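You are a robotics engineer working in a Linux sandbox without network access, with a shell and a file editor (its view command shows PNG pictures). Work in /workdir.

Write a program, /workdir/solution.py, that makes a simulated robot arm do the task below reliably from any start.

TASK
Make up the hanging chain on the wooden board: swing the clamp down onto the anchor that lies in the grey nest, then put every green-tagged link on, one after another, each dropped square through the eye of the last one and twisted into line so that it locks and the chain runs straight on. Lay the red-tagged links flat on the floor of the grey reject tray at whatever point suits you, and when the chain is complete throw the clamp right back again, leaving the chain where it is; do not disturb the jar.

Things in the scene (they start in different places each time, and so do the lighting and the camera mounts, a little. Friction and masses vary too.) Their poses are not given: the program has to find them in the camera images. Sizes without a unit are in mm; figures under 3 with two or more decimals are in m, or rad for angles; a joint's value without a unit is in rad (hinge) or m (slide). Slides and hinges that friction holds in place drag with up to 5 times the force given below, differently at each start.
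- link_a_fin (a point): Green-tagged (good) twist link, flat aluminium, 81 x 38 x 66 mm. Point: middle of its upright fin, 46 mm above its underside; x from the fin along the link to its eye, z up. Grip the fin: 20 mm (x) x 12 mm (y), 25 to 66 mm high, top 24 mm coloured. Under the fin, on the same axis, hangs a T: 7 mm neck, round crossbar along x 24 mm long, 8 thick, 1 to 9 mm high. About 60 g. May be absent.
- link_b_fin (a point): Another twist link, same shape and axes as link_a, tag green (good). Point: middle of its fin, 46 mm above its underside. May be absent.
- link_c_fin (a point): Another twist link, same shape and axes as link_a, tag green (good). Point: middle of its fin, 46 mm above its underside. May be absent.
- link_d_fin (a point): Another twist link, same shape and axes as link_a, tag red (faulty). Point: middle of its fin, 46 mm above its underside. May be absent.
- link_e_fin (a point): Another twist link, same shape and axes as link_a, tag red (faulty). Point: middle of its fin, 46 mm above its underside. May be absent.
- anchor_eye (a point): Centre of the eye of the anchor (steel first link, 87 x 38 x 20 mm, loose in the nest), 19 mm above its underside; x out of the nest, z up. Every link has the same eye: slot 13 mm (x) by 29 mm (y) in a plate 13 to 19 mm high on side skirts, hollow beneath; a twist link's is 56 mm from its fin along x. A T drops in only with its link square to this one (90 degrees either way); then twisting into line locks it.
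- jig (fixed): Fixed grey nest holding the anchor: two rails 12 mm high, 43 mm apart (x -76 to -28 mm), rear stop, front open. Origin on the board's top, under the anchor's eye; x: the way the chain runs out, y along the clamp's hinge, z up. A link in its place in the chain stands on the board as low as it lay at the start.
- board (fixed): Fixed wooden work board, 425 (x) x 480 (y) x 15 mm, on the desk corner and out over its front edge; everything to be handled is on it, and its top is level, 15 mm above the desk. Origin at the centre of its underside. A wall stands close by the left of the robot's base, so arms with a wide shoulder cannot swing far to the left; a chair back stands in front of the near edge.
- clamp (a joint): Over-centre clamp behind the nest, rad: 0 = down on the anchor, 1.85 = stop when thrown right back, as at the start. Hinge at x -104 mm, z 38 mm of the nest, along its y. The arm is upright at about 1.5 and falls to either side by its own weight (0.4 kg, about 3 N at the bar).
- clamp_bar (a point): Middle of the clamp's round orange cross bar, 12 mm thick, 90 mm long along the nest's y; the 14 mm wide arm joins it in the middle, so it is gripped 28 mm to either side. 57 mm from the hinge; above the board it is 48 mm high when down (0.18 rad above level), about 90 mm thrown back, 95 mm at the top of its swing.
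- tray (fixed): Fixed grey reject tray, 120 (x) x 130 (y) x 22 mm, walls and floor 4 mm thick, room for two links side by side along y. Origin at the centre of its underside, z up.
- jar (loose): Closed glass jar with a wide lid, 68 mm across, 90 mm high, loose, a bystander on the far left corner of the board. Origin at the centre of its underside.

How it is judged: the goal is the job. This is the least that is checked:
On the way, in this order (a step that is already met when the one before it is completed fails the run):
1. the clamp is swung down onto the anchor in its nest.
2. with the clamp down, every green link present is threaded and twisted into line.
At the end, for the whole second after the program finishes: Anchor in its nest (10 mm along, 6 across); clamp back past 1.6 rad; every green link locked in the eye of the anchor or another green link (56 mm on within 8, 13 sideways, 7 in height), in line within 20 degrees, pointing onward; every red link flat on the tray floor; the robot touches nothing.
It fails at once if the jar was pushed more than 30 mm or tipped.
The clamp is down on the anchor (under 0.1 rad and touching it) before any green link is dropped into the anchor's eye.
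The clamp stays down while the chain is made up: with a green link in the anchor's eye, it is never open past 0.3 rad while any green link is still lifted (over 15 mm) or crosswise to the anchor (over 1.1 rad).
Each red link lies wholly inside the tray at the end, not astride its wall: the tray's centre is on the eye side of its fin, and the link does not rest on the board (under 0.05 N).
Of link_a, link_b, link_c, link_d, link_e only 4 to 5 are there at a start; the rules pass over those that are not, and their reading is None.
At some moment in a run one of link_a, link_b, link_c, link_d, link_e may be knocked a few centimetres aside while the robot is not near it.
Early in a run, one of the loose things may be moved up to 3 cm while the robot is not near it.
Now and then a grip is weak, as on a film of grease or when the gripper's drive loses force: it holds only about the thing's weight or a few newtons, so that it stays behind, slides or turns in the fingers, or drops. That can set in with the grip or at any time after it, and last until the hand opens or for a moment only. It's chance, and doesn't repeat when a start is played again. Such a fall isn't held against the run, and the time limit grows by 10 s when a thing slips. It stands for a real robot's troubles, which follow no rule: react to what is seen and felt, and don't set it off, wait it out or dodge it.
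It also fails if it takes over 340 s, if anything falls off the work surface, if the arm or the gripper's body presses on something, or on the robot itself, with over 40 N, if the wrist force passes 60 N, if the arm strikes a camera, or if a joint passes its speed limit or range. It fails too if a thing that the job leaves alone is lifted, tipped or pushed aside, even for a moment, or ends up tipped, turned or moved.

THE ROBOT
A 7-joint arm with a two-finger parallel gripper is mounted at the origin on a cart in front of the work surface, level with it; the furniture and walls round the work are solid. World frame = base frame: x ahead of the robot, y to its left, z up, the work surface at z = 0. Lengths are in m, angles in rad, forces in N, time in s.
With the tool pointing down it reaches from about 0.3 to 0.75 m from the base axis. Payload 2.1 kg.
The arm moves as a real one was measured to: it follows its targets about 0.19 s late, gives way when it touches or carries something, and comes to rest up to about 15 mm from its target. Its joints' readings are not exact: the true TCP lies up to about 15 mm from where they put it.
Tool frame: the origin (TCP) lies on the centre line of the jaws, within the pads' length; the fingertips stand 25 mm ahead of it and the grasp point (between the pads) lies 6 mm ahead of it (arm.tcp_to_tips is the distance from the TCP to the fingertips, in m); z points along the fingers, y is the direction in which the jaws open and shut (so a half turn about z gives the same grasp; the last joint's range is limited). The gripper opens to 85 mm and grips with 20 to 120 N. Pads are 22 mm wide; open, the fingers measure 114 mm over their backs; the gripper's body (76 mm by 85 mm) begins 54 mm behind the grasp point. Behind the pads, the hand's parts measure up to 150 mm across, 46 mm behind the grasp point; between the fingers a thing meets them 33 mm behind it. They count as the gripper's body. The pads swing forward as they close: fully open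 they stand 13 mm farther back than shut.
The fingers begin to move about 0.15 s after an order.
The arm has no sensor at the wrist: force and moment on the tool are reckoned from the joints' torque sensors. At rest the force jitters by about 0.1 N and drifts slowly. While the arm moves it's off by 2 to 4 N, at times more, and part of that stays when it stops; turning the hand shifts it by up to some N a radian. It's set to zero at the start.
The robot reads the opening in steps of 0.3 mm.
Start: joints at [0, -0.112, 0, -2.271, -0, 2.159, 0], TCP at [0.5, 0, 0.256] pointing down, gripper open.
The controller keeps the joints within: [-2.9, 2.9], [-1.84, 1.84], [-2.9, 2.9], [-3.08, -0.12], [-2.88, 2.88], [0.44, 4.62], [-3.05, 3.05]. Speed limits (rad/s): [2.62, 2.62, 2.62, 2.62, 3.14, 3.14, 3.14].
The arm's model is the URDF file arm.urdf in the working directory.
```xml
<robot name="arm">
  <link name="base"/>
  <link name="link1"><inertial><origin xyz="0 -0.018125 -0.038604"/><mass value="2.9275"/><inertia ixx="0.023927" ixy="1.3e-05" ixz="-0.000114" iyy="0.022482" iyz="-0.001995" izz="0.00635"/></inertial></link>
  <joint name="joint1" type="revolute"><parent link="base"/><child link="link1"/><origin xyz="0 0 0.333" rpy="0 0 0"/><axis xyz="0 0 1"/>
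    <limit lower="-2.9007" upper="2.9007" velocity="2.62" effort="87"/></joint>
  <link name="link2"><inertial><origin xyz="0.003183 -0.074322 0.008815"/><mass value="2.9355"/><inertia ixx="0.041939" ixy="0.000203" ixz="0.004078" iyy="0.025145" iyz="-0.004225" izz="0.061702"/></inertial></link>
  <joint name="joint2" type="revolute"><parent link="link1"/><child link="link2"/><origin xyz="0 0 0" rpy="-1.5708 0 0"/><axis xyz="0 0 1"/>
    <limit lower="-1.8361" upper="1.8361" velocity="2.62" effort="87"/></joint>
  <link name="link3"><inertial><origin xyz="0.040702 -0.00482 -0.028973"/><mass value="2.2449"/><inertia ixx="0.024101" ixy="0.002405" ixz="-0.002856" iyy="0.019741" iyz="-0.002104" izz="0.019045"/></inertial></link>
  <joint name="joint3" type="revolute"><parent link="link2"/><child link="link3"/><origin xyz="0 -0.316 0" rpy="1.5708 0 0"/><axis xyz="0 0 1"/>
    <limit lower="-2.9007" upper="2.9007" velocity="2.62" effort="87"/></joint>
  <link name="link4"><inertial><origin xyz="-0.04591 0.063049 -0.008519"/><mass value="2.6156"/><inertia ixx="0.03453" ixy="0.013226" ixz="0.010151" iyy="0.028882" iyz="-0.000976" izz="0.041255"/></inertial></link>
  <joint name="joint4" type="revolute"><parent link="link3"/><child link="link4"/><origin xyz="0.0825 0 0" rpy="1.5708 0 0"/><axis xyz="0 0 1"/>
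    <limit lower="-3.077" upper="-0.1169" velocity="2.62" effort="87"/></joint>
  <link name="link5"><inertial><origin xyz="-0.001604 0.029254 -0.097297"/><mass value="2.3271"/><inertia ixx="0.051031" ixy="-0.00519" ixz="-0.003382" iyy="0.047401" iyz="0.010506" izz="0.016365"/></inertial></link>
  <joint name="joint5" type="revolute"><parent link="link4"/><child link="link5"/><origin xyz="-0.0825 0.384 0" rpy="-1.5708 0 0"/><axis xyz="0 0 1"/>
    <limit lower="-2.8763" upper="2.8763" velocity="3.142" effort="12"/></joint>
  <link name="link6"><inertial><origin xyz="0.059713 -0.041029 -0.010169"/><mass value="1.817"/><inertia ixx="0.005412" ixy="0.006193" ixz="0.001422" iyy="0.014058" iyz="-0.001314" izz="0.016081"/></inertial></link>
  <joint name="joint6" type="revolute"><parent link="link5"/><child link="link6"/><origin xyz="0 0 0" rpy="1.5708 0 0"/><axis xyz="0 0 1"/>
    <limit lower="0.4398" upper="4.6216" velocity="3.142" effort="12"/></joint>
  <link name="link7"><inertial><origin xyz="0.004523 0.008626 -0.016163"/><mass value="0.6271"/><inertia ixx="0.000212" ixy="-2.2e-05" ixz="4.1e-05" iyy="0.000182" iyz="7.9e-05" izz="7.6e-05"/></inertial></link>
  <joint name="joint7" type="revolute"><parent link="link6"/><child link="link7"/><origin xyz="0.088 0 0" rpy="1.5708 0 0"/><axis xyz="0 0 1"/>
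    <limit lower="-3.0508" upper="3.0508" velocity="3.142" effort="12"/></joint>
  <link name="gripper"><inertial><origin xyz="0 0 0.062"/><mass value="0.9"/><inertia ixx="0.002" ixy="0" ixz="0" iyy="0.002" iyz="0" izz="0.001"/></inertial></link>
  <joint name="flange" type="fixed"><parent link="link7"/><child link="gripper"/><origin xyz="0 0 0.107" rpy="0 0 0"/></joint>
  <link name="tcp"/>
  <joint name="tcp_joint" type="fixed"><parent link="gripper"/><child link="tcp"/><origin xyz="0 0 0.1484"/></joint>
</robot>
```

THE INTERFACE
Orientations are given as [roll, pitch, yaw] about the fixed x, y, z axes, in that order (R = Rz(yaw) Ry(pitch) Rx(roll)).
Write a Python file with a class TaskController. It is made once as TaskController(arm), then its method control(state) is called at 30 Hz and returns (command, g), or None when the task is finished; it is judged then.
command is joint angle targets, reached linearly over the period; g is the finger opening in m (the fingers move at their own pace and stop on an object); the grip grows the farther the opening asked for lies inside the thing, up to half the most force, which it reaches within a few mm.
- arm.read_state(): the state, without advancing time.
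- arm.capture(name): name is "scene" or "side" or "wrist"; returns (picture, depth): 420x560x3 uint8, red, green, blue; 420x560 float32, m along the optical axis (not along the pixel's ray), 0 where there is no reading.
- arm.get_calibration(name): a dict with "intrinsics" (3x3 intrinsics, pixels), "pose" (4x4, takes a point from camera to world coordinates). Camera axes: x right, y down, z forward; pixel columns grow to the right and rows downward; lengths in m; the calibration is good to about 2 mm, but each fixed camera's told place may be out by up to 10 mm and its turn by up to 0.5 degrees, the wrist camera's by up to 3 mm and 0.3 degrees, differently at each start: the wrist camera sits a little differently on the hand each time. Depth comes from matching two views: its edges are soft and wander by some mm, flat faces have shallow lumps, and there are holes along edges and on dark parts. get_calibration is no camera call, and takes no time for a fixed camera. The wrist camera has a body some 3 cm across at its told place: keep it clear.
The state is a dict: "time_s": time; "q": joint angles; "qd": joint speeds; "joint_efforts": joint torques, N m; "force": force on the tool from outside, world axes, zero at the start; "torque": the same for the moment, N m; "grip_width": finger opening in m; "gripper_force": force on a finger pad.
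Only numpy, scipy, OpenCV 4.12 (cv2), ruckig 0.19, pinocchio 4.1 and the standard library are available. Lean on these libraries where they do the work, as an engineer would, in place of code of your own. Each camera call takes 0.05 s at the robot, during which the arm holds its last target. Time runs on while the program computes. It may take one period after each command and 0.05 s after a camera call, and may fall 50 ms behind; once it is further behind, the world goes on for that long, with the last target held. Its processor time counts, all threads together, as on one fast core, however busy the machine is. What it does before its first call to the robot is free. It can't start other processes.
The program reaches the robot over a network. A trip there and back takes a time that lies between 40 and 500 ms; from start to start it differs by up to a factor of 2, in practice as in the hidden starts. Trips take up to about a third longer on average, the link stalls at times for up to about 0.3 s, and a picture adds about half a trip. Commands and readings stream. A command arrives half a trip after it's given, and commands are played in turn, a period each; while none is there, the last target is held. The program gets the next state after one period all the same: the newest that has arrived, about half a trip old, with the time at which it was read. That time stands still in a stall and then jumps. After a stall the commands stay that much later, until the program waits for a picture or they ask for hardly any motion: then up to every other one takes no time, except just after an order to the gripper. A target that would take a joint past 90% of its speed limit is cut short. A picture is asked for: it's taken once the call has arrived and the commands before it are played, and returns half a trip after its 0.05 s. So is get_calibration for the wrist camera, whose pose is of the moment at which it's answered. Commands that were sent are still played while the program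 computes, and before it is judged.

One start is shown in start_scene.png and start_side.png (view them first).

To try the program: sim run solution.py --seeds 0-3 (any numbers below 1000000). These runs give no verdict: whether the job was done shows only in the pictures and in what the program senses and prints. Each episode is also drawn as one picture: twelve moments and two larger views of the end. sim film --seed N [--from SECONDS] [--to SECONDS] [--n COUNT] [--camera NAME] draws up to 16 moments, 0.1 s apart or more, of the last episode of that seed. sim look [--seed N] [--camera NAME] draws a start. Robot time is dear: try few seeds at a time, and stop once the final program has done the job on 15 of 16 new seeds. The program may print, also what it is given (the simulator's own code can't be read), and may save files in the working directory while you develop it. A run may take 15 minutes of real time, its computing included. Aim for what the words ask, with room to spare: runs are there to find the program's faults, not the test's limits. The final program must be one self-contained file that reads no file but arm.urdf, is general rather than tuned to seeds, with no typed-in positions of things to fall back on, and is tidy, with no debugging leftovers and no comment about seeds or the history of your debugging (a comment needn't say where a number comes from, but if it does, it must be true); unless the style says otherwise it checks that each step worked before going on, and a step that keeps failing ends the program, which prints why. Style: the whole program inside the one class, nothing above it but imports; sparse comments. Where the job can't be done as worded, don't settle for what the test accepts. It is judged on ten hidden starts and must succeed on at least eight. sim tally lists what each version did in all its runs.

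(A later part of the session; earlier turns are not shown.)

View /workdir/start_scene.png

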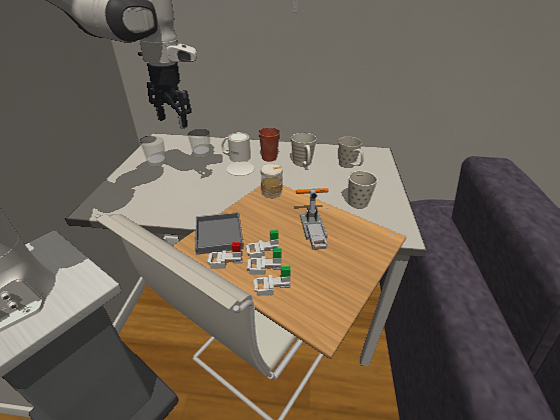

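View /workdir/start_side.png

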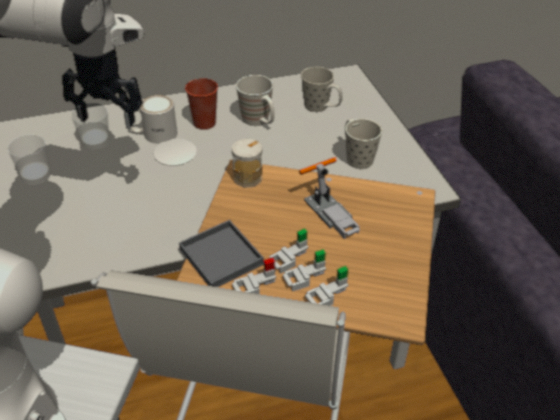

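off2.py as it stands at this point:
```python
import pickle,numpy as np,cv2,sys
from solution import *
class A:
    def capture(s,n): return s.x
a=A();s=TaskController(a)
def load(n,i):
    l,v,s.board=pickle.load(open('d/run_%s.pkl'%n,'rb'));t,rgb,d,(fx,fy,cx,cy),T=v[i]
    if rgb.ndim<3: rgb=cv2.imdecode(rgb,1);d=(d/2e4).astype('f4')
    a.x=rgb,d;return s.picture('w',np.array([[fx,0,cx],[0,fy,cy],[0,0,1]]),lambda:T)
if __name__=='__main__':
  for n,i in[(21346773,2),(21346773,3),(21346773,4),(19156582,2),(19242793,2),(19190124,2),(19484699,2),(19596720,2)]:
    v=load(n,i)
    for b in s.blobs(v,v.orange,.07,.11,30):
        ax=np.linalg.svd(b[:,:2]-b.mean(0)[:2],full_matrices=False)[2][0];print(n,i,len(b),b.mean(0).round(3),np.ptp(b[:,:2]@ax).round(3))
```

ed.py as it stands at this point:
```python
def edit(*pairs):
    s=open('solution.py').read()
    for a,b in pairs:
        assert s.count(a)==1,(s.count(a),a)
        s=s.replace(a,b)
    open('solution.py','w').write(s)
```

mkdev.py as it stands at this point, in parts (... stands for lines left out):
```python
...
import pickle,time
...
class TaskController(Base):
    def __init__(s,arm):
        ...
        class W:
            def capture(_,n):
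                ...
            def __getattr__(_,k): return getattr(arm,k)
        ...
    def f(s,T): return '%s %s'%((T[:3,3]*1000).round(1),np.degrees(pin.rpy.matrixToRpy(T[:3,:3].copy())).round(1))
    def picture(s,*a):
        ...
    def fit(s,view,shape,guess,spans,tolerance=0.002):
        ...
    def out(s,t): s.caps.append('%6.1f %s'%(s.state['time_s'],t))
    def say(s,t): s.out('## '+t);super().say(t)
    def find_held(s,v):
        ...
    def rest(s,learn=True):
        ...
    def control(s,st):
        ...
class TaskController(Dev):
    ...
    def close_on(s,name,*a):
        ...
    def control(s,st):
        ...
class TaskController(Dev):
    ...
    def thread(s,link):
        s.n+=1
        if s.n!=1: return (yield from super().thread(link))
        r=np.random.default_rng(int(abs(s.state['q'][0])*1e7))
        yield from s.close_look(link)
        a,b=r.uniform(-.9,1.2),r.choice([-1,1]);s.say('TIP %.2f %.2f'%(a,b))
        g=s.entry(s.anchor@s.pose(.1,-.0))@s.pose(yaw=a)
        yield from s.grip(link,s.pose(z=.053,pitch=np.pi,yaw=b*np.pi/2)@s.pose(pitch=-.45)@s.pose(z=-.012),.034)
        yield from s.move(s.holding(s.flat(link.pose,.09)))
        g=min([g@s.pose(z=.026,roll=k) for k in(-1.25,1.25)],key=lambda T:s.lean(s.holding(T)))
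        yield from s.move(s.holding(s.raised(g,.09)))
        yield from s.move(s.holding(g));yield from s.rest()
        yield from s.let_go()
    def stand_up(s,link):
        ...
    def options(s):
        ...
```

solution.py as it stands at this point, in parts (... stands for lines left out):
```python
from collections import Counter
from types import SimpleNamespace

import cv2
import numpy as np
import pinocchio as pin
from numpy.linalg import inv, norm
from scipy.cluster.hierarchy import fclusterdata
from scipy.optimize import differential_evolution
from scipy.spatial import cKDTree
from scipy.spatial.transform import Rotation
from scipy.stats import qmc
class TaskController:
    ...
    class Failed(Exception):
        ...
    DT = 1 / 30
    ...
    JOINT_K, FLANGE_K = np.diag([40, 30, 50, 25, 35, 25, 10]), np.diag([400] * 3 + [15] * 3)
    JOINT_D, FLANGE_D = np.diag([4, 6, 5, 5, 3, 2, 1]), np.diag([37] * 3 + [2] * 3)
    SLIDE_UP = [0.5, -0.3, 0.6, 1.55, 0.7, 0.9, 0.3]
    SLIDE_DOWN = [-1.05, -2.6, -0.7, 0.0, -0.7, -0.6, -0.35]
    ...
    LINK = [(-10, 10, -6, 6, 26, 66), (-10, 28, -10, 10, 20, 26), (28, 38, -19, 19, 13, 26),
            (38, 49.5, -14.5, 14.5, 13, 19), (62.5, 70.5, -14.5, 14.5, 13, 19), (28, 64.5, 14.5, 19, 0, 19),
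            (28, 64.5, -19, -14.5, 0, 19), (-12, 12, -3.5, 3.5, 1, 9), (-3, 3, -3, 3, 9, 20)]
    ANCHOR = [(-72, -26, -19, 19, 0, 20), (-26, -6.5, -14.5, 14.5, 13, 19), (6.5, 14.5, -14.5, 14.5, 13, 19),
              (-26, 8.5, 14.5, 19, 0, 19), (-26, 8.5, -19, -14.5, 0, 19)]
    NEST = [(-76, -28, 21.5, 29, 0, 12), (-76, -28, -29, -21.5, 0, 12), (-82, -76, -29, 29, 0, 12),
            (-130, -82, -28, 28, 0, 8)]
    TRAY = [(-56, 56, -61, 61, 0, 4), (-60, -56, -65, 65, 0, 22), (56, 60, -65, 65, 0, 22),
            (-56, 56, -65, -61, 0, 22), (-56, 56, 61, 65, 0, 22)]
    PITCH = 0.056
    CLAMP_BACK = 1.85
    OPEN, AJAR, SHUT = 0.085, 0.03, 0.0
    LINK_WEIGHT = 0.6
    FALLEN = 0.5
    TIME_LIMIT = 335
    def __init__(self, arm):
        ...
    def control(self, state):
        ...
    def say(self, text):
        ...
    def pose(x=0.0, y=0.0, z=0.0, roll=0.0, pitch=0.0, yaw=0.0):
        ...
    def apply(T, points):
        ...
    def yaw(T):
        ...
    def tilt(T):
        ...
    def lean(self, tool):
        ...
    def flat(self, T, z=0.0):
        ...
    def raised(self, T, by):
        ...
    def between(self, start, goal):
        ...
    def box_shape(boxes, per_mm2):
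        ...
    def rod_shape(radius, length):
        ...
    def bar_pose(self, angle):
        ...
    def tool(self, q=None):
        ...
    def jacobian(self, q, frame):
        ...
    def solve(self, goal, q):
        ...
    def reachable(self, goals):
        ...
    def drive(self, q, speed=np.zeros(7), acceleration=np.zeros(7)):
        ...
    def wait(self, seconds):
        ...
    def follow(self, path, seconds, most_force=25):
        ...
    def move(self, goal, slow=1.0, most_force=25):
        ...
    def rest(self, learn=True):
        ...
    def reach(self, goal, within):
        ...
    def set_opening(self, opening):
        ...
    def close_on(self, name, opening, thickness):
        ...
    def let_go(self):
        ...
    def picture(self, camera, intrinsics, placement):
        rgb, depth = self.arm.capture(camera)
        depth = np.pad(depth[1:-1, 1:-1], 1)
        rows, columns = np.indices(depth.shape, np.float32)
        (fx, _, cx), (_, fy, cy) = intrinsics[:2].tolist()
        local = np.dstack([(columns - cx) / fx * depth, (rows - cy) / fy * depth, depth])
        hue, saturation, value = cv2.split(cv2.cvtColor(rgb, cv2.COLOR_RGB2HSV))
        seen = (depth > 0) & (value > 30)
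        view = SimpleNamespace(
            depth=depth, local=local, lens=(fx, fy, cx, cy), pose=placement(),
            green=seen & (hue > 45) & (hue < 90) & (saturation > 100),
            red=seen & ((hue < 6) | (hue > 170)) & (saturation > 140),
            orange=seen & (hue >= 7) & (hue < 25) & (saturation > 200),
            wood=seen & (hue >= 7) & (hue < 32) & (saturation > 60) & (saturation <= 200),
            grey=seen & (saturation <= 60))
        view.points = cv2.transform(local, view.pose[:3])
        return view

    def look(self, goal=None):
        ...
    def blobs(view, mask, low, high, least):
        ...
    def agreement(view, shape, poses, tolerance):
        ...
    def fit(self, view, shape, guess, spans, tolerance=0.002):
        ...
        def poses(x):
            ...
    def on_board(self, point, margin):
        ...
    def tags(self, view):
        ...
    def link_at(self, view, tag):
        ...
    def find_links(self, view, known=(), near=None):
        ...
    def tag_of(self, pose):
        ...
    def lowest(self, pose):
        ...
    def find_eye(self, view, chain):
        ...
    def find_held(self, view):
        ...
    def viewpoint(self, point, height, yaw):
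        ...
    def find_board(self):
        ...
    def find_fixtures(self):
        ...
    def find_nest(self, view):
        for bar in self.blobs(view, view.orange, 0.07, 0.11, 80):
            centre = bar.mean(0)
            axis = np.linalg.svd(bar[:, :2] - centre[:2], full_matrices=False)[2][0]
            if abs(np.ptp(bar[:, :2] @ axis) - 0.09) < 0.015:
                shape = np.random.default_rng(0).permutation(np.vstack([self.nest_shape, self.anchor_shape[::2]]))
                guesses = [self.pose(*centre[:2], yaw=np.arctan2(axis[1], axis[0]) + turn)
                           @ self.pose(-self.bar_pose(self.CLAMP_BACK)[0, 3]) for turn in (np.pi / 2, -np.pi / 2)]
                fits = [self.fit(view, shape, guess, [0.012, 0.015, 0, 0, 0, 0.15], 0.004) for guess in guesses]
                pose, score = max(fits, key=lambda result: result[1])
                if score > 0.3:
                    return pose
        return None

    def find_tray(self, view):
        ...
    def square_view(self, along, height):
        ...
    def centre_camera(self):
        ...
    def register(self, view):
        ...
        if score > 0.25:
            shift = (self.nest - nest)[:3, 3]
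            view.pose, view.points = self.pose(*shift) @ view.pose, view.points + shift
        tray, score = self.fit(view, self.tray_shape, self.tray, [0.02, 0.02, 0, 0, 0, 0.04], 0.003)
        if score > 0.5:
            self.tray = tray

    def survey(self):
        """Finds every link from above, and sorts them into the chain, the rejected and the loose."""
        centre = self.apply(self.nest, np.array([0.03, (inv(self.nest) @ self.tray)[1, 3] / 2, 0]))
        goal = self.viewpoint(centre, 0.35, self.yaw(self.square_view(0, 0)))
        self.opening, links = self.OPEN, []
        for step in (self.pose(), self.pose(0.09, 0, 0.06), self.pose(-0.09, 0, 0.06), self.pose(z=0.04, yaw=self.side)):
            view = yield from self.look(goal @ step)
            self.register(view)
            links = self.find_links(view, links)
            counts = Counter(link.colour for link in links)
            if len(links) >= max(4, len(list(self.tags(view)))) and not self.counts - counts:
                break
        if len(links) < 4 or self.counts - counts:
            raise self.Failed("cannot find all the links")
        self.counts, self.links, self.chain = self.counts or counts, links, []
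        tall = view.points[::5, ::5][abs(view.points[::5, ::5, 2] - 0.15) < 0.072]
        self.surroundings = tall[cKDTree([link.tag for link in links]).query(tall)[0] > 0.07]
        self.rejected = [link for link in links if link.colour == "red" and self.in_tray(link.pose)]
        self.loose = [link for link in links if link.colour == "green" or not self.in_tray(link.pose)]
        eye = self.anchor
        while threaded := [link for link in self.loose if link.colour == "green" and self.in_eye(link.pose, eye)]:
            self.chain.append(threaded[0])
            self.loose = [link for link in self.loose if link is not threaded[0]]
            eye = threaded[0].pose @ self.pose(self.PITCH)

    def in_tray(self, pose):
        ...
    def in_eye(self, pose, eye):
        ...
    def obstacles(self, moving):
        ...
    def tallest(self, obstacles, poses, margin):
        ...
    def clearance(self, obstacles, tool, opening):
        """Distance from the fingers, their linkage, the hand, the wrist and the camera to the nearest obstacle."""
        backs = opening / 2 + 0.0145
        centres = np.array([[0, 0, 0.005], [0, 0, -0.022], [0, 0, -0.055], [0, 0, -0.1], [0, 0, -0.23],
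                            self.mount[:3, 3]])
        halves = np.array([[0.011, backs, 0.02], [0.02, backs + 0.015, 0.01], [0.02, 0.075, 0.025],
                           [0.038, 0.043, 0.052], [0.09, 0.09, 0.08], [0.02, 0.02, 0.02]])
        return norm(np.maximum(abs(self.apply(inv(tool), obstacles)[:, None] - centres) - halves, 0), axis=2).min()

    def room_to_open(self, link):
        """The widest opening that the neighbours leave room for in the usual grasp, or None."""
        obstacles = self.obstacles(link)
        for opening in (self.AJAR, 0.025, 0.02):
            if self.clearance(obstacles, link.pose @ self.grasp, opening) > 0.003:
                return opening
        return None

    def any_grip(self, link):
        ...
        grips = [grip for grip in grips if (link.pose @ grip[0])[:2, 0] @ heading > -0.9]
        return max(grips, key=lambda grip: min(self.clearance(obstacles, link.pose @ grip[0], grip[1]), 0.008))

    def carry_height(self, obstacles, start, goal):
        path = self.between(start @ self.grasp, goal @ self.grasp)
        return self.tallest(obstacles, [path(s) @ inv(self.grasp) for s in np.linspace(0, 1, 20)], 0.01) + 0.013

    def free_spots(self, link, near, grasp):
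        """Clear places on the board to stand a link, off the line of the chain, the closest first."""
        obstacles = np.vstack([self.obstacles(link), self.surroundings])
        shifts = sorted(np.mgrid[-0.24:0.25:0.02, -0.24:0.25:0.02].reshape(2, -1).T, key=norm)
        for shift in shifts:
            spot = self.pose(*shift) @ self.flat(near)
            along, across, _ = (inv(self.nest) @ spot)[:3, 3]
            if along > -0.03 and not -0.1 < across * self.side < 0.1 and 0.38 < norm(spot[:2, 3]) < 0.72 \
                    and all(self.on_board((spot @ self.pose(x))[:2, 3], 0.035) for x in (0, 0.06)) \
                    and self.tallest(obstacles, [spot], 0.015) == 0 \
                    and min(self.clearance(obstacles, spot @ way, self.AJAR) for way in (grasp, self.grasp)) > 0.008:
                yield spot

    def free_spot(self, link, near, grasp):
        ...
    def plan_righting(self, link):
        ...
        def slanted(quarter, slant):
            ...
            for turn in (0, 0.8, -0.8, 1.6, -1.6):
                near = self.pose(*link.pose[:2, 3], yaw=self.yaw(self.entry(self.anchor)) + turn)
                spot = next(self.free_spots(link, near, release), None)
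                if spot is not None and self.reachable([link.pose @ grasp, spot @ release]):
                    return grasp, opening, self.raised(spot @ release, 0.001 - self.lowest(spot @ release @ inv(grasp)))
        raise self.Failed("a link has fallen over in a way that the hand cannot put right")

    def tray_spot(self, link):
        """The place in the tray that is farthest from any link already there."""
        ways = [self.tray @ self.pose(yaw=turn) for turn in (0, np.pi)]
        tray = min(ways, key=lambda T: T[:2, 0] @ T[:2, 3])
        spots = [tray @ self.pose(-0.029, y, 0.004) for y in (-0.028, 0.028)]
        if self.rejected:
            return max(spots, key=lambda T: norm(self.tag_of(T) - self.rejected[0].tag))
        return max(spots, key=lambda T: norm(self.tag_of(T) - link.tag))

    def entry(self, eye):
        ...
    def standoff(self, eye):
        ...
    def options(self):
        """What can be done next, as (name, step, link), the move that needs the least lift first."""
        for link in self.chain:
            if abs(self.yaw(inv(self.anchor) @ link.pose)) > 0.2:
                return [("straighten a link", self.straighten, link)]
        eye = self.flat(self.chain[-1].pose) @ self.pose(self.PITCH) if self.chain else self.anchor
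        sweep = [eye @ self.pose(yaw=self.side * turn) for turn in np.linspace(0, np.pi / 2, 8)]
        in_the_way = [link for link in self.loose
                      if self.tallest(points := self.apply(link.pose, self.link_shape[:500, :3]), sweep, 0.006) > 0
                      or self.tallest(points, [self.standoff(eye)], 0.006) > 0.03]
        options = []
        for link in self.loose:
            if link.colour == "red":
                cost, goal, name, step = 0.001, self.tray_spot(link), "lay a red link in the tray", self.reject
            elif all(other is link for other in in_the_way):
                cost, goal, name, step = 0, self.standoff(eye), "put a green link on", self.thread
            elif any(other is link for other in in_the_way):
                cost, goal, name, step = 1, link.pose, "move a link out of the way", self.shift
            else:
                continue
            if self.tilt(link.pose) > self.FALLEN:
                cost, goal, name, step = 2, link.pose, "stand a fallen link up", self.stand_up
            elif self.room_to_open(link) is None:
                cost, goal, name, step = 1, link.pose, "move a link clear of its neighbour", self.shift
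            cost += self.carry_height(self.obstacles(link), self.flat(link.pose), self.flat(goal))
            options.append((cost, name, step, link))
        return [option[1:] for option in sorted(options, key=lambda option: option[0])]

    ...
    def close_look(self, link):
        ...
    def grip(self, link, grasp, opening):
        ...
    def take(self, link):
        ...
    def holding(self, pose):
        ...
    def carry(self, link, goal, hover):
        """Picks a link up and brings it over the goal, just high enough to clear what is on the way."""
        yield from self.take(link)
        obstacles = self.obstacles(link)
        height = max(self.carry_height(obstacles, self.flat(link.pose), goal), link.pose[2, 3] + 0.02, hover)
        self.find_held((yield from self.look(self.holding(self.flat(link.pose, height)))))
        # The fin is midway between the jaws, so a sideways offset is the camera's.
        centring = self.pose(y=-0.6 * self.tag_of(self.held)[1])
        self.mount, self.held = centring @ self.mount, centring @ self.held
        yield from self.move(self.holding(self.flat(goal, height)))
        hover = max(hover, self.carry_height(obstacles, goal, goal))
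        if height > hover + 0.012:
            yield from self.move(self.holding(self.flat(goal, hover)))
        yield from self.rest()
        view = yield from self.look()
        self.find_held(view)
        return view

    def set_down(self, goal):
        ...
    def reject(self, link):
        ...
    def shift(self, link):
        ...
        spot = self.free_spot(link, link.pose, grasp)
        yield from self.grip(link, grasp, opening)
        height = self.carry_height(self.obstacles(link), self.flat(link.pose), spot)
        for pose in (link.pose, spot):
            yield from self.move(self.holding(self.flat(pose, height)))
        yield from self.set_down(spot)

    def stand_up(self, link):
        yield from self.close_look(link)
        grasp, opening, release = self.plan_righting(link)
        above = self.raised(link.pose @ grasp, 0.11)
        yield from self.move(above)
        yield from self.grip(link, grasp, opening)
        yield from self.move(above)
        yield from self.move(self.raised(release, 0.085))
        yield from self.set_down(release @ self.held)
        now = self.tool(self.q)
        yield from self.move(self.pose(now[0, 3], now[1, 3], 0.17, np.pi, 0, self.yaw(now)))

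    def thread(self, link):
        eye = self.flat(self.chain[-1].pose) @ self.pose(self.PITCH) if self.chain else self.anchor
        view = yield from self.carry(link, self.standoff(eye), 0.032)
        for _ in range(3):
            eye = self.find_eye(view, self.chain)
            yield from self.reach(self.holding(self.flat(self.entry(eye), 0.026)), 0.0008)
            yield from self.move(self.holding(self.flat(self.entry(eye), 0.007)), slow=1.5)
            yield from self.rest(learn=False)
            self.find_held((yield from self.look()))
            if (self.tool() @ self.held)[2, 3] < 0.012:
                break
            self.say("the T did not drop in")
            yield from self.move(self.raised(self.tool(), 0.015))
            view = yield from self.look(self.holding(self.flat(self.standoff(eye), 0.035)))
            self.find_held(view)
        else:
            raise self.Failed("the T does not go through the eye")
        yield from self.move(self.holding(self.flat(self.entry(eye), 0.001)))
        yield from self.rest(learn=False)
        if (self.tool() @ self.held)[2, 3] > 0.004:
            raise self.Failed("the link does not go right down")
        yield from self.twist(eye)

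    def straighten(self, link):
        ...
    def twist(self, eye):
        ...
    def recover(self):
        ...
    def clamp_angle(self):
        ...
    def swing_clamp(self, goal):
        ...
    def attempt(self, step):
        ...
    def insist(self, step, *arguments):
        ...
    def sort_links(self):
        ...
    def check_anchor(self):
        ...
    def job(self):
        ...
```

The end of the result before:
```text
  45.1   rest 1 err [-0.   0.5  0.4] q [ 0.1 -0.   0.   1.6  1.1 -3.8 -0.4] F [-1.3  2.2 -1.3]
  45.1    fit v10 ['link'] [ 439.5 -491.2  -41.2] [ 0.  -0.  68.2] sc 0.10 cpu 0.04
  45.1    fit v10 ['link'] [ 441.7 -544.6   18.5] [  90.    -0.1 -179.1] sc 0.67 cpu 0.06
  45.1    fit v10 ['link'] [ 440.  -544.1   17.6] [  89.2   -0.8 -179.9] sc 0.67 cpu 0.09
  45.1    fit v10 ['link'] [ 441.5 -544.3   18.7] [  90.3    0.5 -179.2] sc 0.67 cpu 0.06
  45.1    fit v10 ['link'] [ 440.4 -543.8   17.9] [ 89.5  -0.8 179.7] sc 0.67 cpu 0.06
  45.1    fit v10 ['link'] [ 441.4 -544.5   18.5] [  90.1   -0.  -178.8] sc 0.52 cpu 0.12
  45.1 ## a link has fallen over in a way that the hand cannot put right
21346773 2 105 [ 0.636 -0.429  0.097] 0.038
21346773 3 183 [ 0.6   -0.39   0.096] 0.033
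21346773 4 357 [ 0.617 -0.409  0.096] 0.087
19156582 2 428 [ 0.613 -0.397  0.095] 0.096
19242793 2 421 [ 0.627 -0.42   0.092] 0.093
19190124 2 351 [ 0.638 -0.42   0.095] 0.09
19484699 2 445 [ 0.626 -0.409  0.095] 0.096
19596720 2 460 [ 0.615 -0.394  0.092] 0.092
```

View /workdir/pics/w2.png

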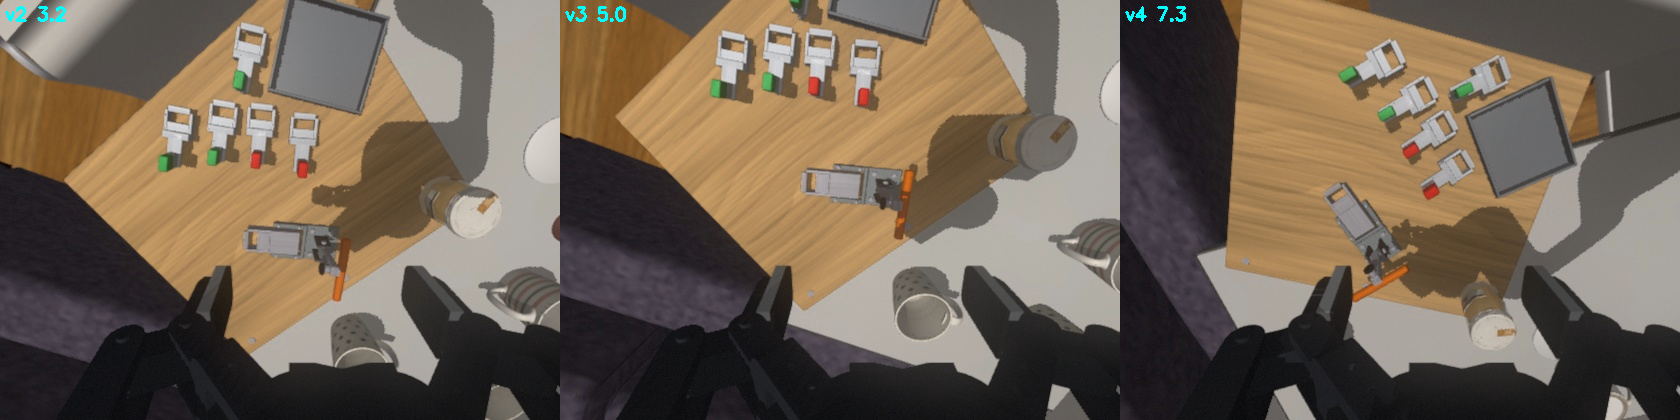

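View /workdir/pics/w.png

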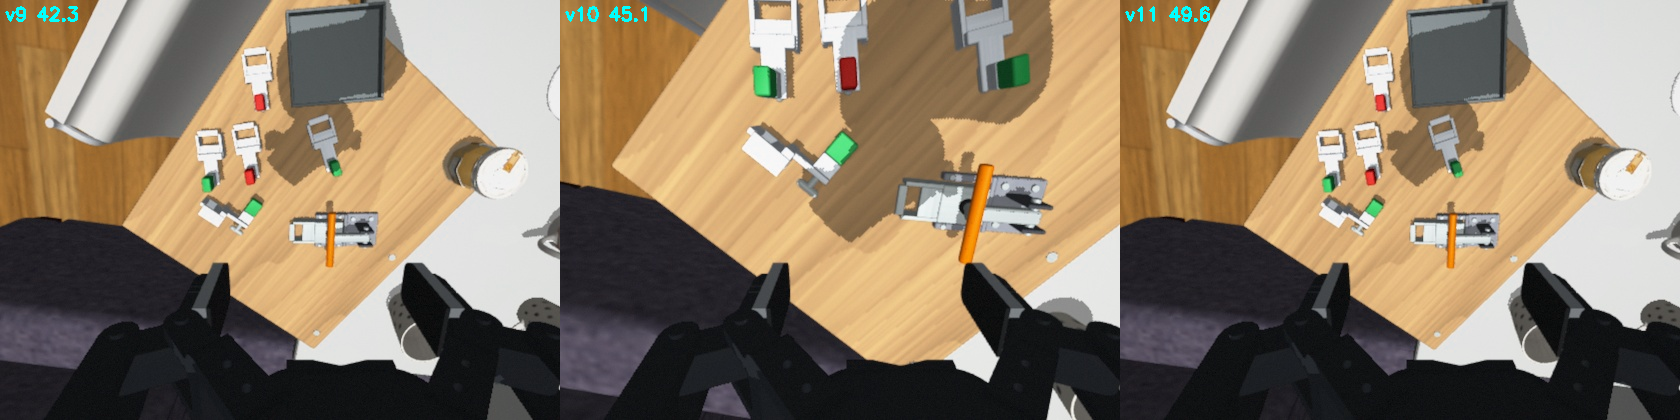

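```bash
cd /workdir; cat > col.py <<'E'
import pickle,numpy as np,cv2,glob
from off2 import *
for f in sorted(glob.glob('d/run_*.pkl'))[1:]:
    l,V,s.board=pickle.load(open(f,'rb'));R={k:[] for k in('bar','green','red','wood','tray')}
    for i,(t,rgb,d,(fx,fy,cx,cy),T) in enumerate(V):
        if i<2 or i>12: continue
        if rgb.ndim<3: rgb=cv2.imdecode(rgb,1);d=(d/2e4).astype('f4')
        a.x=rgb,d;v=s.picture('w',np.array([[fx,0,cx],[0,fy,cy],[0,0,1]]),lambda:T);h=cv2.cvtColor(rgb,cv2.COLOR_RGB2HSV).astype(int);P=v.points;h[...,0]=(h[...,0]+30)%180-30
        er=lambda m:cv2.erode(m.astype('u1'),None)>0
        on=(P[...,0]>.31)&(P[...,0]<.55)&(P[...,1]<-.2)&(P[...,1]>-.63)&(d>0)
        top=er(on&(abs(P[...,2]-.066)<.003));R['green'].append(h[top&(h[...,0]>35)]);R['red'].append(h[top&(h[...,0]<35)])
        R['wood'].append(h[er(on&(abs(P[...,2])<.001))][::20]);R['tray'].append(h[er(on&(abs(P[...,2]-.004)<.0015)&(np.hypot(P[...,0]-.4,P[...,1]+.25)<.04))])
        if i<5:R['bar'].append(h[er((abs(P[...,2]-.094)<.005)&(np.hypot(P[...,0]-.62,P[...,1]+.41)<.07)&(h[...,1]>70))])
    print(f[6:14],' '.join('%s H%d-%d S%d-%d V%d|'%(k,*np.percentile(np.vstack(x),[3,97],axis=0).T.ravel()[:5]) for k,x in R.items()))
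E
python3 col.py
```

```text
18443192 bar H13-15 S236-255 V120| green H68-70 S174-204 V69| red H0-2 S206-236 V101| wood H14-16 S110-119 V97| tray H97-108 S15-22 V124|
19146561 bar H13-16 S230-255 V115| green H45-90 S2-202 V91| red H0-30 S0-235 V100| wood H16-23 S95-121 V103| tray H-30-143 S4-14 V66|
19156582 bar H11-15 S118-230 V66| green H48-64 S123-165 V70| red H2-7 S174-231 V92| wood H16-21 S119-139 V108| tray H-30-120 S0-13 V68|
19190124 bar H11-16 S195-249 V78| green H59-69 S128-203 V63| red H0-2 S42-244 V87| wood H15-23 S101-126 V127| tray H113-132 S8-20 V70|
19242793 bar H13-15 S235-255 V85| green H67-70 S152-209 V57| red H0-2 S202-241 V94| wood H16-19 S116-131 V102| tray H-30-90 S0-4 V134|
19484699 bar H12-17 S223-255 V86| green H38-110 S3-208 V68| red H1-2 S198-242 V129| wood H17-25 S98-128 V121| tray H0-45 S3-12 V80|
19570426 bar H13-18 S235-255 V68| green H68-110 S6-215 V66| red H0-2 S219-249 V99| wood H16-22 S102-125 V113| tray H100-111 S19-28 V74|
19596720 bar H13-18 S244-255 V121| green H67-68 S170-205 V67| red H1-2 S201-248 V99| wood H14-26 S98-140 V125| tray H0-30 S5-14 V72|
19603383 bar H13-17 S239-255 V115| green H68-71 S174-211 V58| red H0-2 S208-244 V89| wood H15-21 S112-133 V86| tray H80-105 S7-19 V47|
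20183337 bar H13-17 S239-255 V117| green H68-90 S51-211 V58| red H0-2 S208-244 V89| wood H16-21 S112-133 V86| tray H80-105 S7-19 V46|
20394837 bar H12-14 S233-255 V77| green H69-70 S175-204 V69| red H0-2 S217-244 V109| wood H15-17 S120-131 V121| tray H110-124 S11-18 V109|
20552638 bar H13-14 S239-255 V114| green H67-69 S168-205 V69| red H0-15 S7-243 V106| wood H16-18 S126-137 V113| tray H-20-15 S3-13 V68|
20555915 bar H13-18 S244-255 V121| green H67-68 S170-206 V66| red H1-2 S204-248 V97| wood H14-26 S98-140 V125| tray H0-30 S4-14 V70|
20582404 bar H11-16 S85-234 V46| green H49-67 S117-189 V71| red H1-15 S28-234 V52| wood H15-17 S117-131 V115| tray H-30-120 S0-8 V126|
21329107 bar H13-17 S223-255 V96| green H68-71 S165-207 V86| red H0-2 S192-234 V134| wood H16-18 S109-121 V120| tray H90-98 S17-25 V79|
21346773 bar H11-14 S115-222 V83| green H59-67 S122-178 V92| red H1-4 S186-218 V102| wood H16-17 S113-129 V102| tray H90-135 S4-15 V106|
21351738 bar H12-14 S230-255 V75| green H67-70 S161-206 V70| red H-6-11 S2-240 V112| wood H14-16 S120-134 V121| tray H109-120 S13-19 V109|
21357772 bar H12-15 S83-243 V46| green H59-69 S120-193 V81| red H1-3 S189-224 V127| wood H16-19 S114-129 V118| tray H114-130 S7-17 V86|
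```

```bash
cd /workdir; python3 - <<'E'
from ed import edit
s=open('solution.py').read()
a=s.index("    def free_spots(");b=s.index("    def tray_spot(")
c=s.index("    def stand_up(");d=s.index("    def thread(")
edit((s[a:b],'''    def free_spots(self, link, near, grasps):
        """The pose given, slid to clear places on the board off the line of the chain, the closest first."""
        obstacles = np.vstack([self.obstacles(link), self.surroundings])
        shifts = sorted(np.mgrid[-0.24:0.25:0.02, -0.24:0.25:0.02].reshape(2, -1).T, key=norm)
        for shift in shifts:
            spot = self.pose(*shift) @ near
            ends = self.apply(spot, np.array([[0, 0, 0], [0.06, 0, 0], [0, 0, 0.06]]))
            if (abs(self.apply(inv(self.nest), ends)[:, 1]) > 0.095).all() and 0.38 < norm(spot[:2, 3]) < 0.72 \\
                    and all(self.on_board(end, 0.035) for end in ends) and self.tallest(obstacles, [spot], 0.015) == 0 \\
                    and self.tallest(self.surroundings, [spot], 0.04) == 0 \\
                    and all(self.clearance(obstacles, spot @ grasp, self.AJAR) > 0.008 for grasp in grasps):
                yield spot

    def free_spot(self, link, near, grasp):
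        spot = next(self.free_spots(link, self.flat(near), [grasp, self.grasp]), None)
        if spot is None:
            raise self.Failed("no clear place to put a link down")
        return spot

    def slanted(self, quarter, slant):
        """A grasp on the fin's sides or ends, swung about the line between the pads."""
        return self.pose(z=0.053, pitch=np.pi, yaw=quarter * np.pi / 2) @ self.pose(pitch=slant) @ self.pose(z=-0.01)

    def slanted_grips(self, link):
        """The ways the hand can get at a fallen link, those that share the lean best between its two ends first."""
        obstacles = np.vstack([self.obstacles(link), self.surroundings])
        tips = np.array([[x, y, 0.025] for x in (-0.011, 0.011) for y in (-0.025, 0.025)])
        ways = [(self.lean(link.pose @ self.slanted(quarter, slant)), quarter, slant)
                for quarter in range(4) for slant in np.linspace(-1.8, 1.8, 25)]
        for lean, quarter, slant in sorted(ways, key=lambda way: max(way[0], abs(way[2]) - 0.3)):
            tool, opening = link.pose @ self.slanted(quarter, slant), 0.032 if quarter % 2 else 0.025
            back = self.pose(z=min(self.apply(tool, tips)[:, 2].min() - 0.004, 0) / max(np.cos(lean), 0.1))
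            if lean < 0.85 and back[2, 3] > -0.012 and self.clearance(obstacles, tool @ back, opening) > 0.002 \\
                    and self.reachable([self.raised(tool, 0.11), tool @ self.pose(z=-0.05), tool]):
                yield quarter, slant, back, opening

    def plan_righting(self, link):
        """Grasp, opening and tool pose at release that stand a fallen link up, or else lay it where there is room to."""
        for quarter, slant, back, opening in self.slanted_grips(link):
            grasp = self.slanted(quarter, slant) @ back
            if abs(slant) < 1.25:
                # Let go within 0.3 rad of upright, a link settles onto its skirts by itself.
                release, later = self.slanted(quarter, slant - np.clip(slant, -0.3, 0.3)) @ back, self.grasp
                lying = self.pose(yaw=self.yaw(self.entry(self.anchor)))
            else:
                release, later = grasp, self.slanted(quarter, np.sign(slant) * 1.05)
                fin = link.pose[:2, 2]
                lying = self.pose(yaw=np.arctan2(-link.tag[1], -link.tag[0]) - np.arctan2(fin[1], fin[0])) \\
                    @ self.pose(*-link.pose[:2, 3]) @ link.pose
            for turn in (0, 0.8, -0.8, 1.6, -1.6):
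                near = self.pose(*link.pose[:2, 3], yaw=turn) @ lying
                for spot in islice(self.free_spots(link, near, [release, later]), 3):
                    tool = self.raised(spot @ release, 0.001 - self.lowest(spot @ release @ inv(grasp)))
                    if self.reachable([self.raised(link.pose @ grasp, 0.11), self.raised(tool, 0.085), tool]):
                        return grasp, opening, tool
        raise self.Failed("a link has fallen over in a way that the hand cannot put right")

'''),
("from types","from itertools import islice\nfrom types"),
("(hue > 45) & (hue < 90) & (saturation > 100)","(hue > 37) & (hue < 90) & (saturation > 75)"),
("((hue < 6) | (hue > 170)) & (saturation > 140)","((hue < 9) | (hue > 170)) & (saturation > 130)"),
("(hue < 25) & (saturation > 200)","(hue < 25) & (saturation > 100)"),
("(hue < 32) & (saturation > 60) & (saturation <= 200)","(hue < 32) & (saturation > 60)"),
("view.orange, 0.07, 0.11, 80","view.orange, 0.08, 0.105, 80"),
("axis) - 0.09) < 0.015","axis) - 0.09) < 0.02"),
)
E
cat > off3.py <<'E'
from off2 import *
import time
from collections import Counter
for n,i in[(21346773,2),(21346773,3),(19156582,2),(20582404,2),(21357772,2),(19190124,2)]:
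    v=load(n,i);print(n,s.find_nest(v) is not None,[(c,len(t)) for c,t in s.tags(v)])
v=load(21329107,2);s.nest=s.anchor=s.find_nest(v);s.tray=s.find_tray(v);s.side=-1
s.mount=s.pose(-.08,.015,-.117)
v=load(21329107,9);s.links=s.find_links(v)
tall=v.points[::5,::5][abs(v.points[::5,::5,2]-.15)<.072];s.surroundings=tall[cKDTree([l.tag for l in s.links]).query(tall)[0]>.07]
s.q=np.array([-.8,.3,0,-1.9,0,2.2,0])
L=[l for l in s.links if s.tilt(l.pose)>1][0]
r=np.random.default_rng(0)
for k in range(24):
    if k:
        while 1:
            L.pose=s.pose(r.uniform(.36,.55),r.uniform(-.58,-.33),.019,r.choice([-1,1])*np.pi/2,0,r.normal(2.3,.8))
            if s.tallest(s.obstacles(L),[L.pose],.004)==0:break
    o=[L.pose[:2,3].round(2),L.pose[:2,2].round(1)]
    for it in range(3):
        L.tag=s.tag_of(L.pose);t=time.time()
        try: g,w,T=s.plan_righting(L)
        except s.Failed: o.append('FAIL %.1f'%(time.time()-t));break
        p=s.lean(L.pose@g);L.pose=T@inv(g);o.append('pick %.2f rel %.2f tilt %.2f at %s cpu %.1f'%(p,s.lean(T),s.tilt(L.pose),T[:2,3].round(2),time.time()-t))
        if s.tilt(L.pose)<.5:break
    print(*o)
E
OMP_NUM_THREADS=1 python3 off3.py
```

```text
21346773 True [('green', 214), ('green', 204), ('green', 179), ('red', 156), ('red', 149)]
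21346773 True [('green', 250), ('green', 212), ('green', 62), ('red', 190), ('red', 185)]
19156582 True [('green', 177), ('green', 146), ('red', 215), ('red', 150)]
20582404 True [('green', 157), ('green', 150), ('green', 149), ('red', 159)]
21357772 True [('green', 201), ('green', 200), ('green', 152), ('red', 181), ('red', 159)]
19190124 True [('green', 194), ('green', 171), ('green', 152), ('red', 209)]
[ 0.44 -0.54] [0. 1.] FAIL 0.0
[ 0.48 -0.51] [-0.7 -0.7] pick 0.67 rel 0.60 tilt 0.30 at [ 0.57 -0.33] cpu 0.1
[ 0.5  -0.54] [-0.9 -0.5] pick 0.67 rel 0.60 tilt 0.30 at [ 0.57 -0.33] cpu 0.1
[ 0.44 -0.53] [ 0.5 -0.9] FAIL 0.1
[ 0.47 -0.51] [-0.4  0.9] FAIL 0.0
[ 0.45 -0.47] [ 0.6 -0.8] FAIL 0.0
[ 0.54 -0.58] [-0.9 -0.4] pick 0.22 rel 0.22 tilt 1.57 at [ 0.51 -0.29] cpu 5.8 pick 0.67 rel 0.60 tilt 0.30 at [ 0.57 -0.31] cpu 0.1
[ 0.46 -0.47] [-1.  -0.2] FAIL 0.0
[ 0.5  -0.43] [0.5 0.9] FAIL 0.0
[ 0.5  -0.58] [-0.6 -0.8] pick 0.22 rel 0.22 tilt 1.57 at [ 0.5  -0.29] cpu 0.2 pick 0.67 rel 0.60 tilt 0.30 at [ 0.56 -0.33] cpu 0.1
[ 0.47 -0.52] [-0.9  0.4] FAIL 0.1
[ 0.53 -0.52] [-0.7 -0.7] pick 0.67 rel 0.60 tilt 0.30 at [ 0.56 -0.32] cpu 0.2
[ 0.47 -0.51] [ 0.2 -1. ] pick 0.22 rel 0.22 tilt 1.57 at [ 0.51 -0.29] cpu 0.3 pick 0.67 rel 0.60 tilt 0.30 at [ 0.55 -0.32] cpu 0.1
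[ 0.43 -0.56] [0.9 0.5] pick 0.52 rel 0.75 tilt 0.30 at [ 0.54 -0.33] cpu 1.0
[ 0.52 -0.57] [0.8 0.6] FAIL 1.3
[ 0.42 -0.51] [-0.6  0.8] FAIL 0.0
[ 0.38 -0.56] [1. 0.] FAIL 0.0
[ 0.49 -0.5 ] [ 0.2 -1. ] FAIL 0.1
[ 0.47 -0.53] [-0.1  1. ] FAIL 0.0
[ 0.46 -0.55] [0.7 0.7] pick 0.37 rel 0.90 tilt 0.30 at [ 0.54 -0.32] cpu 0.9
[ 0.49 -0.37] [-0. -1.] FAIL 0.0
[ 0.47 -0.57] [-0.2 -1. ] pick 0.07 rel 0.07 tilt 1.57 at [ 0.52 -0.29] cpu 0.2 pick 0.67 rel 0.60 tilt 0.30 at [ 0.56 -0.33] cpu 0.0
[ 0.36 -0.54] [-0.7 -0.7] pick 0.67 rel 0.60 tilt 0.30 at [ 0.57 -0.31] cpu 0.2
[ 0.47 -0.48] [ 0.3 -0.9] FAIL 0.1
```

```bash
cd /workdir; sed -i 's/^r=np.random.default_rng(0)/r=np.random.default_rng(0);ALL=s.links/; s/^    if k:$/    s.links=ALL\n    if k:/; s/^    for it in range(3):/    s.links=[l for l in ALL if l is L or norm(l.tag-s.tag_of(L.pose))>.11]\n    for it in range(3):/' off3.py; sed -i "s/o.append('FAIL %.1f'%(time.time()-t))/o.append('FAIL %.1f %s'%(time.time()-t,[(q,round(sl,1),round(s.clearance(s.obstacles(L),L.pose@s.slanted(q,sl),.032)*1e3),round(s.clearance(s.surroundings,L.pose@s.slanted(q,sl),.032)*1e3),s.reachable([L.pose@s.slanted(q,sl)])) for q in(1,3) for sl in(-1.5,-1.05,1.05,1.5) if s.lean(L.pose@s.slanted(q,sl))<.8]))/" off3.py; OMP_NUM_THREADS=1 python3 off3.py | tail -24
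```

```text
[ 0.44 -0.54] [0. 1.] pick 0.65 rel 0.60 tilt 0.30 at [ 0.35 -0.45] cpu 0.1
[ 0.48 -0.51] [-0.7 -0.7] pick 0.67 rel 0.60 tilt 0.30 at [ 0.57 -0.33] cpu 0.2
[ 0.5  -0.54] [-0.9 -0.5] pick 0.67 rel 0.60 tilt 0.30 at [ 0.57 -0.33] cpu 0.2
[ 0.44 -0.53] [ 0.5 -0.9] FAIL 0.1 [(1, -1.5, 44, 0, True), (1, -1.1, 53, 64, False), (3, 1.1, 53, 56, False), (3, 1.5, 44, 0, True)]
[ 0.47 -0.51] [-0.4  0.9] pick 0.67 rel 0.60 tilt 0.30 at [ 0.54 -0.27] cpu 0.3
[ 0.45 -0.47] [ 0.6 -0.8] FAIL 0.1 [(1, -1.5, 1, 0, True), (1, -1.1, 1, 30, False), (3, 1.1, 1, 27, False), (3, 1.5, 1, 0, True)]
[ 0.54 -0.58] [-0.9 -0.4] pick 0.22 rel 0.22 tilt 1.57 at [ 0.51 -0.29] cpu 5.6 pick 0.67 rel 0.60 tilt 0.30 at [ 0.57 -0.31] cpu 0.0
[ 0.46 -0.47] [-1.  -0.2] pick 0.52 rel 0.75 tilt 0.30 at [ 0.37 -0.44] cpu 0.1
[ 0.5  -0.43] [0.5 0.9] pick 0.67 rel 0.60 tilt 0.30 at [ 0.58 -0.31] cpu 0.3
[ 0.5  -0.58] [-0.6 -0.8] pick 0.22 rel 0.22 tilt 1.57 at [ 0.5  -0.29] cpu 0.2 pick 0.67 rel 0.60 tilt 0.30 at [ 0.56 -0.33] cpu 0.1
[ 0.47 -0.52] [-0.9  0.4] pick 0.52 rel 0.75 tilt 0.30 at [ 0.37 -0.45] cpu 0.1
[ 0.53 -0.52] [-0.7 -0.7] pick 0.67 rel 0.60 tilt 0.30 at [ 0.56 -0.32] cpu 0.1
[ 0.47 -0.51] [ 0.2 -1. ] pick 0.22 rel 0.22 tilt 1.57 at [ 0.51 -0.29] cpu 0.2 pick 0.67 rel 0.60 tilt 0.30 at [ 0.55 -0.32] cpu 0.0
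[ 0.43 -0.56] [0.9 0.5] pick 0.52 rel 0.75 tilt 0.30 at [ 0.54 -0.33] cpu 0.7
[ 0.52 -0.57] [0.8 0.6] FAIL 1.1 [(1, 1.1, 0, 0, False), (1, 1.5, 11, 2, True), (3, -1.5, 11, 2, True), (3, -1.1, 0, 0, False)]
[ 0.42 -0.51] [-0.6  0.8] pick 0.37 rel 0.90 tilt 0.30 at [ 0.53 -0.27] cpu 0.5
[ 0.38 -0.56] [1. 0.] FAIL 0.1 [(1, 1.1, 39, 0, True), (1, 1.5, 33, 0, True), (3, -1.5, 33, 0, True), (3, -1.1, 27, 0, True)]
[ 0.49 -0.5 ] [ 0.2 -1. ] FAIL 0.1 [(1, -1.5, 26, 0, True), (1, -1.1, 22, 55, False), (3, 1.1, 22, 44, False), (3, 1.5, 26, 0, True)]
[ 0.47 -0.53] [-0.1  1. ] FAIL 0.0 [(1, 1.1, 0, 33, True), (1, 1.5, 7, 0, True), (3, -1.5, 7, 0, True), (3, -1.1, 0, 40, True)]
[ 0.46 -0.55] [0.7 0.7] pick 0.37 rel 0.90 tilt 0.30 at [ 0.54 -0.32] cpu 0.7
[ 0.49 -0.37] [-0. -1.] FAIL 0.0 [(1, -1.5, 0, 0, True), (1, -1.1, 0, 0, True), (3, 1.1, 0, 0, True), (3, 1.5, 0, 0, True)]
[ 0.47 -0.57] [-0.2 -1. ] pick 0.07 rel 0.07 tilt 1.57 at [ 0.52 -0.29] cpu 0.2 pick 0.67 rel 0.60 tilt 0.30 at [ 0.56 -0.33] cpu 0.1
[ 0.36 -0.54] [-0.7 -0.7] pick 0.67 rel 0.60 tilt 0.30 at [ 0.57 -0.31] cpu 0.2
[ 0.47 -0.48] [ 0.3 -0.9] FAIL 0.1 [(1, -1.5, 9, 0, True), (1, -1.1, 7, 36, False), (3, 1.1, 7, 30, False), (3, 1.5, 9, 0, True)]
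```

```bash
cd /workdir; python3 - <<'E'
from ed import edit
edit(('''        tall = view.points[::5, ::5][abs(view.points[::5, ::5, 2] - 0.15) < 0.072]
        self.surroundings = tall[cKDTree([link.tag for link in links]).query(tall)[0] > 0.07]
''','''        self.surroundings = self.find_surroundings(view)
'''),
('''    def survey(self):
''','''    def find_surroundings(self, view):
        """Points on whatever is taller than a link: the jar, the chair and the things on the desk."""
        smooth = cv2.morphologyEx(view.depth, cv2.MORPH_GRADIENT, np.ones((3, 3), np.uint8)) < 0.02
        tall = view.points[::4, ::4][(smooth & (abs(view.points[..., 2] - 0.15) < 0.072))[::4, ::4]]
        return tall[cKDTree([link.tag for link in self.links]).query(tall)[0] > 0.07]

    def survey(self):
'''),
('''        obstacles = np.vstack([self.obstacles(link), self.surroundings])
        shifts =''','''        obstacles = self.obstacles(link)
        shifts ='''),
('''                    and self.tallest(self.surroundings, [spot], 0.04) == 0 \\
                    and all(self.clearance(obstacles, spot @ grasp, self.AJAR) > 0.008 for grasp in grasps):
''','''                    and self.tallest(self.surroundings, [spot], 0.05) == 0 and not self.crowds_fallen(link, spot) \\
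                    and all(self.hand_fits(obstacles, spot @ grasp, self.AJAR, 0.008) for grasp in grasps):
'''),
('''        obstacles = np.vstack([self.obstacles(link), self.surroundings])
''','''        obstacles = self.obstacles(link)
'''),
("self.clearance(obstacles, tool @ back, opening) > 0.002","self.hand_fits(obstacles, tool @ back, opening, 0.002)"),
("- halves, 0), axis=2).min()\n",'''- halves, 0), axis=2).min(initial=1)

    def hand_fits(self, obstacles, tool, opening, margin):
        return self.clearance(obstacles, tool, opening) > margin and self.clearance(self.surroundings, tool, opening) > 0.03

    def crowds_fallen(self, link, pose):
        return any(other is not link and self.tilt(other.pose) > self.FALLEN and norm(other.tag - self.tag_of(pose)) < 0.12
                   for other in self.links)
'''),
('''        for link in self.loose:
            if link.colour == "red":
''','''        for link in self.loose:
            if self.tilt(link.pose) > self.FALLEN:
                cost, goal, name, step = 2, link.pose, "stand a fallen link up", self.stand_up
            elif self.room_to_open(link) is None:
                cost, goal, name, step = 1, link.pose, "move a link clear of its neighbour", self.shift
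            elif link.colour == "red":
'''),
('''            else:
                continue
            if self.tilt(link.pose) > self.FALLEN:
                cost, goal, name, step = 2, link.pose, "stand a fallen link up", self.stand_up
            elif self.room_to_open(link) is None:
                cost, goal, name, step = 1, link.pose, "move a link clear of its neighbour", self.shift
''','''            elif self.crowds_fallen(link, link.pose):
                cost, goal, name, step = 3, link.pose, "make room round a fallen link", self.shift
            else:
                continue
'''))
s=open('off3.py').read()
import re
s=re.sub(r'tall=v.points.*','s.surroundings=s.find_surroundings(v)',s).replace('>.11]','>.12]');open('off3.py','w').write(s)
s=open('mkdev.py').read()
a=s.index("        a,b=r.uniform(-.9");b=s.index("        yield from s.move(s.holding(s.raised(g,.09)))")
s=s[:a]+'''        for _ in range(60):
            a,b,k=r.uniform(-.9,1.2),r.choice([-1,1]),r.choice([-1.25,1.25])
            G=s.slanted(b,-.45);g=s.entry(s.anchor@s.pose(r.uniform(.09,.14),.0))@s.pose(z=.026,yaw=a,roll=k)
            T=g@inv(G)
            if s.lean(T)<.9 and s.reachable([link.pose@G,s.raised(T,.1),T]) and s.clearance(s.obstacles(link),T,.034)>.004 and s.tallest(s.obstacles(link),[g],.008)==0: break
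        else: raise RuntimeError('no tip pose')
        s.say('TIP %.2f %.2f'%(a,k))
        yield from s.grip(link,G,.034)
        yield from s.move(s.holding(s.flat(link.pose,.1)))
'''+s[b:]
open('mkdev.py','w').write(s)
E
OMP_NUM_THREADS=1 python3 off3.py | tail -24 | grep -c FAIL;  python3 mkdev.py; sim run tip.py --seeds 11-14
```

```text
9
seed 11: stopped at 29.49 s: the program stopped with an error, or used up its computing time (29.49 s, 0.43 s of it while the program computed)
  peaks (forces smoothed over 0.04 s; joint_speed as a share of its limit): {'wrist_N': 6.82, 'joint_speed': 0.46}
  printed:
    Traceback (most recent call last):
      File "/workdir/tip.py", line 1014, in control
        r=super().control(st);s.log.append((st,s.q,s.opening))
      File "/workdir/tip.py", line 77, in control
        next(self.steps)
        ~~~~^^^^^^^^^^^^
      File "/workdir/tip.py", line 977, in job
        yield from self.sort_links()
      File "/workdir/tip.py", line 962, in sort_links
        yield from self.attempt(step(link))
      File "/workdir/tip.py", line 929, in attempt
        yield from step
      File "/workdir/tip.py", line 1037, in thread
        else: raise RuntimeError('no tip pose')
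              ^^^^^^^^^^^^^^^^^^^^^^^^^^^^^^^^^
    RuntimeError: no tip pose
    [  9.6 s] swing the clamp down
    [ 26.1 s] put a green link on
seed 12: stopped at 26.63 s: the program stopped with an error, or used up its computing time (26.63 s, 0.43 s of it while the program computed)
  peaks (forces smoothed over 0.04 s; joint_speed as a share of its limit): {'wrist_N': 5.4, 'joint_speed': 0.46}
  printed:
    Traceback (most recent call last):
      File "/workdir/tip.py", line 1014, in control
        r=super().control(st);s.log.append((st,s.q,s.opening))
      File "/workdir/tip.py", line 77, in control
        next(self.steps)
        ~~~~^^^^^^^^^^^^
      File "/workdir/tip.py", line 977, in job
        yield from self.sort_links()
      File "/workdir/tip.py", line 962, in sort_links
        yield from self.attempt(step(link))
      File "/workdir/tip.py", line 929, in attempt
        yield from step
      File "/workdir/tip.py", line 1037, in thread
        else: raise RuntimeError('no tip pose')
              ^^^^^^^^^^^^^^^^^^^^^^^^^^^^^^^^^
    RuntimeError: no tip pose
    [  8.7 s] swing the clamp down
    [ 23.6 s] put a green link on
seed 13: stopped at 28.83 s: the program stopped with an error, or used up its computing time (28.83 s, 0.44 s of it while the program computed)
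  peaks (forces smoothed over 0.04 s; joint_speed as a share of its limit): {'wrist_N': 6.38, 'joint_speed': 0.46}
  printed:
    Traceback (most recent call last):
      File "/workdir/tip.py", line 1014, in control
        r=super().control(st);s.log.append((st,s.q,s.opening))
      File "/workdir/tip.py", line 77, in control
        next(self.steps)
        ~~~~^^^^^^^^^^^^
      File "/workdir/tip.py", line 977, in job
        yield from self.sort_links()
      File "/workdir/tip.py", line 962, in sort_links
        yield from self.attempt(step(link))
      File "/workdir/tip.py", line 929, in attempt
        yield from step
      File "/workdir/tip.py", line 1037, in thread
        else: raise RuntimeError('no tip pose')
              ^^^^^^^^^^^^^^^^^^^^^^^^^^^^^^^^^
    RuntimeError: no tip pose
    [  9.4 s] swing the clamp down
    [ 25.5 s] put a green link on
seed 14: stopped at 27.02 s: the program stopped with an error, or used up its computing time (27.02 s, 0.47 s of it while the program computed)
  peaks (forces smoothed over 0.04 s; joint_speed as a share of its limit): {'wrist_N': 8.0, 'joint_speed': 0.47}
  printed:
    Traceback (most recent call last):
      File "/workdir/tip.py", line 1014, in control
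        r=super().control(st);s.log.append((st,s.q,s.opening))
      File "/workdir/tip.py", line 77, in control
        next(self.steps)
        ~~~~^^^^^^^^^^^^
      File "/workdir/tip.py", line 977, in job
        yield from self.sort_links()
      File "/workdir/tip.py", line 962, in sort_links
        yield from self.attempt(step(link))
      File "/workdir/tip.py", line 929, in attempt
        yield from step
      File "/workdir/tip.py", line 1037, in thread
        else: raise RuntimeError('no tip pose')
              ^^^^^^^^^^^^^^^^^^^^^^^^^^^^^^^^^
    RuntimeError: no tip pose
    [  8.7 s] swing the clamp down
    [ 24.0 s] put a green link on
seed 11 drawn, picture: /workdir/pics/film_34_11.png
seed 12 drawn, picture: /workdir/pics/film_34_12.png
seed 13 drawn, picture: /workdir/pics/film_34_13.png
seed 14 drawn, picture: /workdir/pics/film_34_14.png
4 run
```

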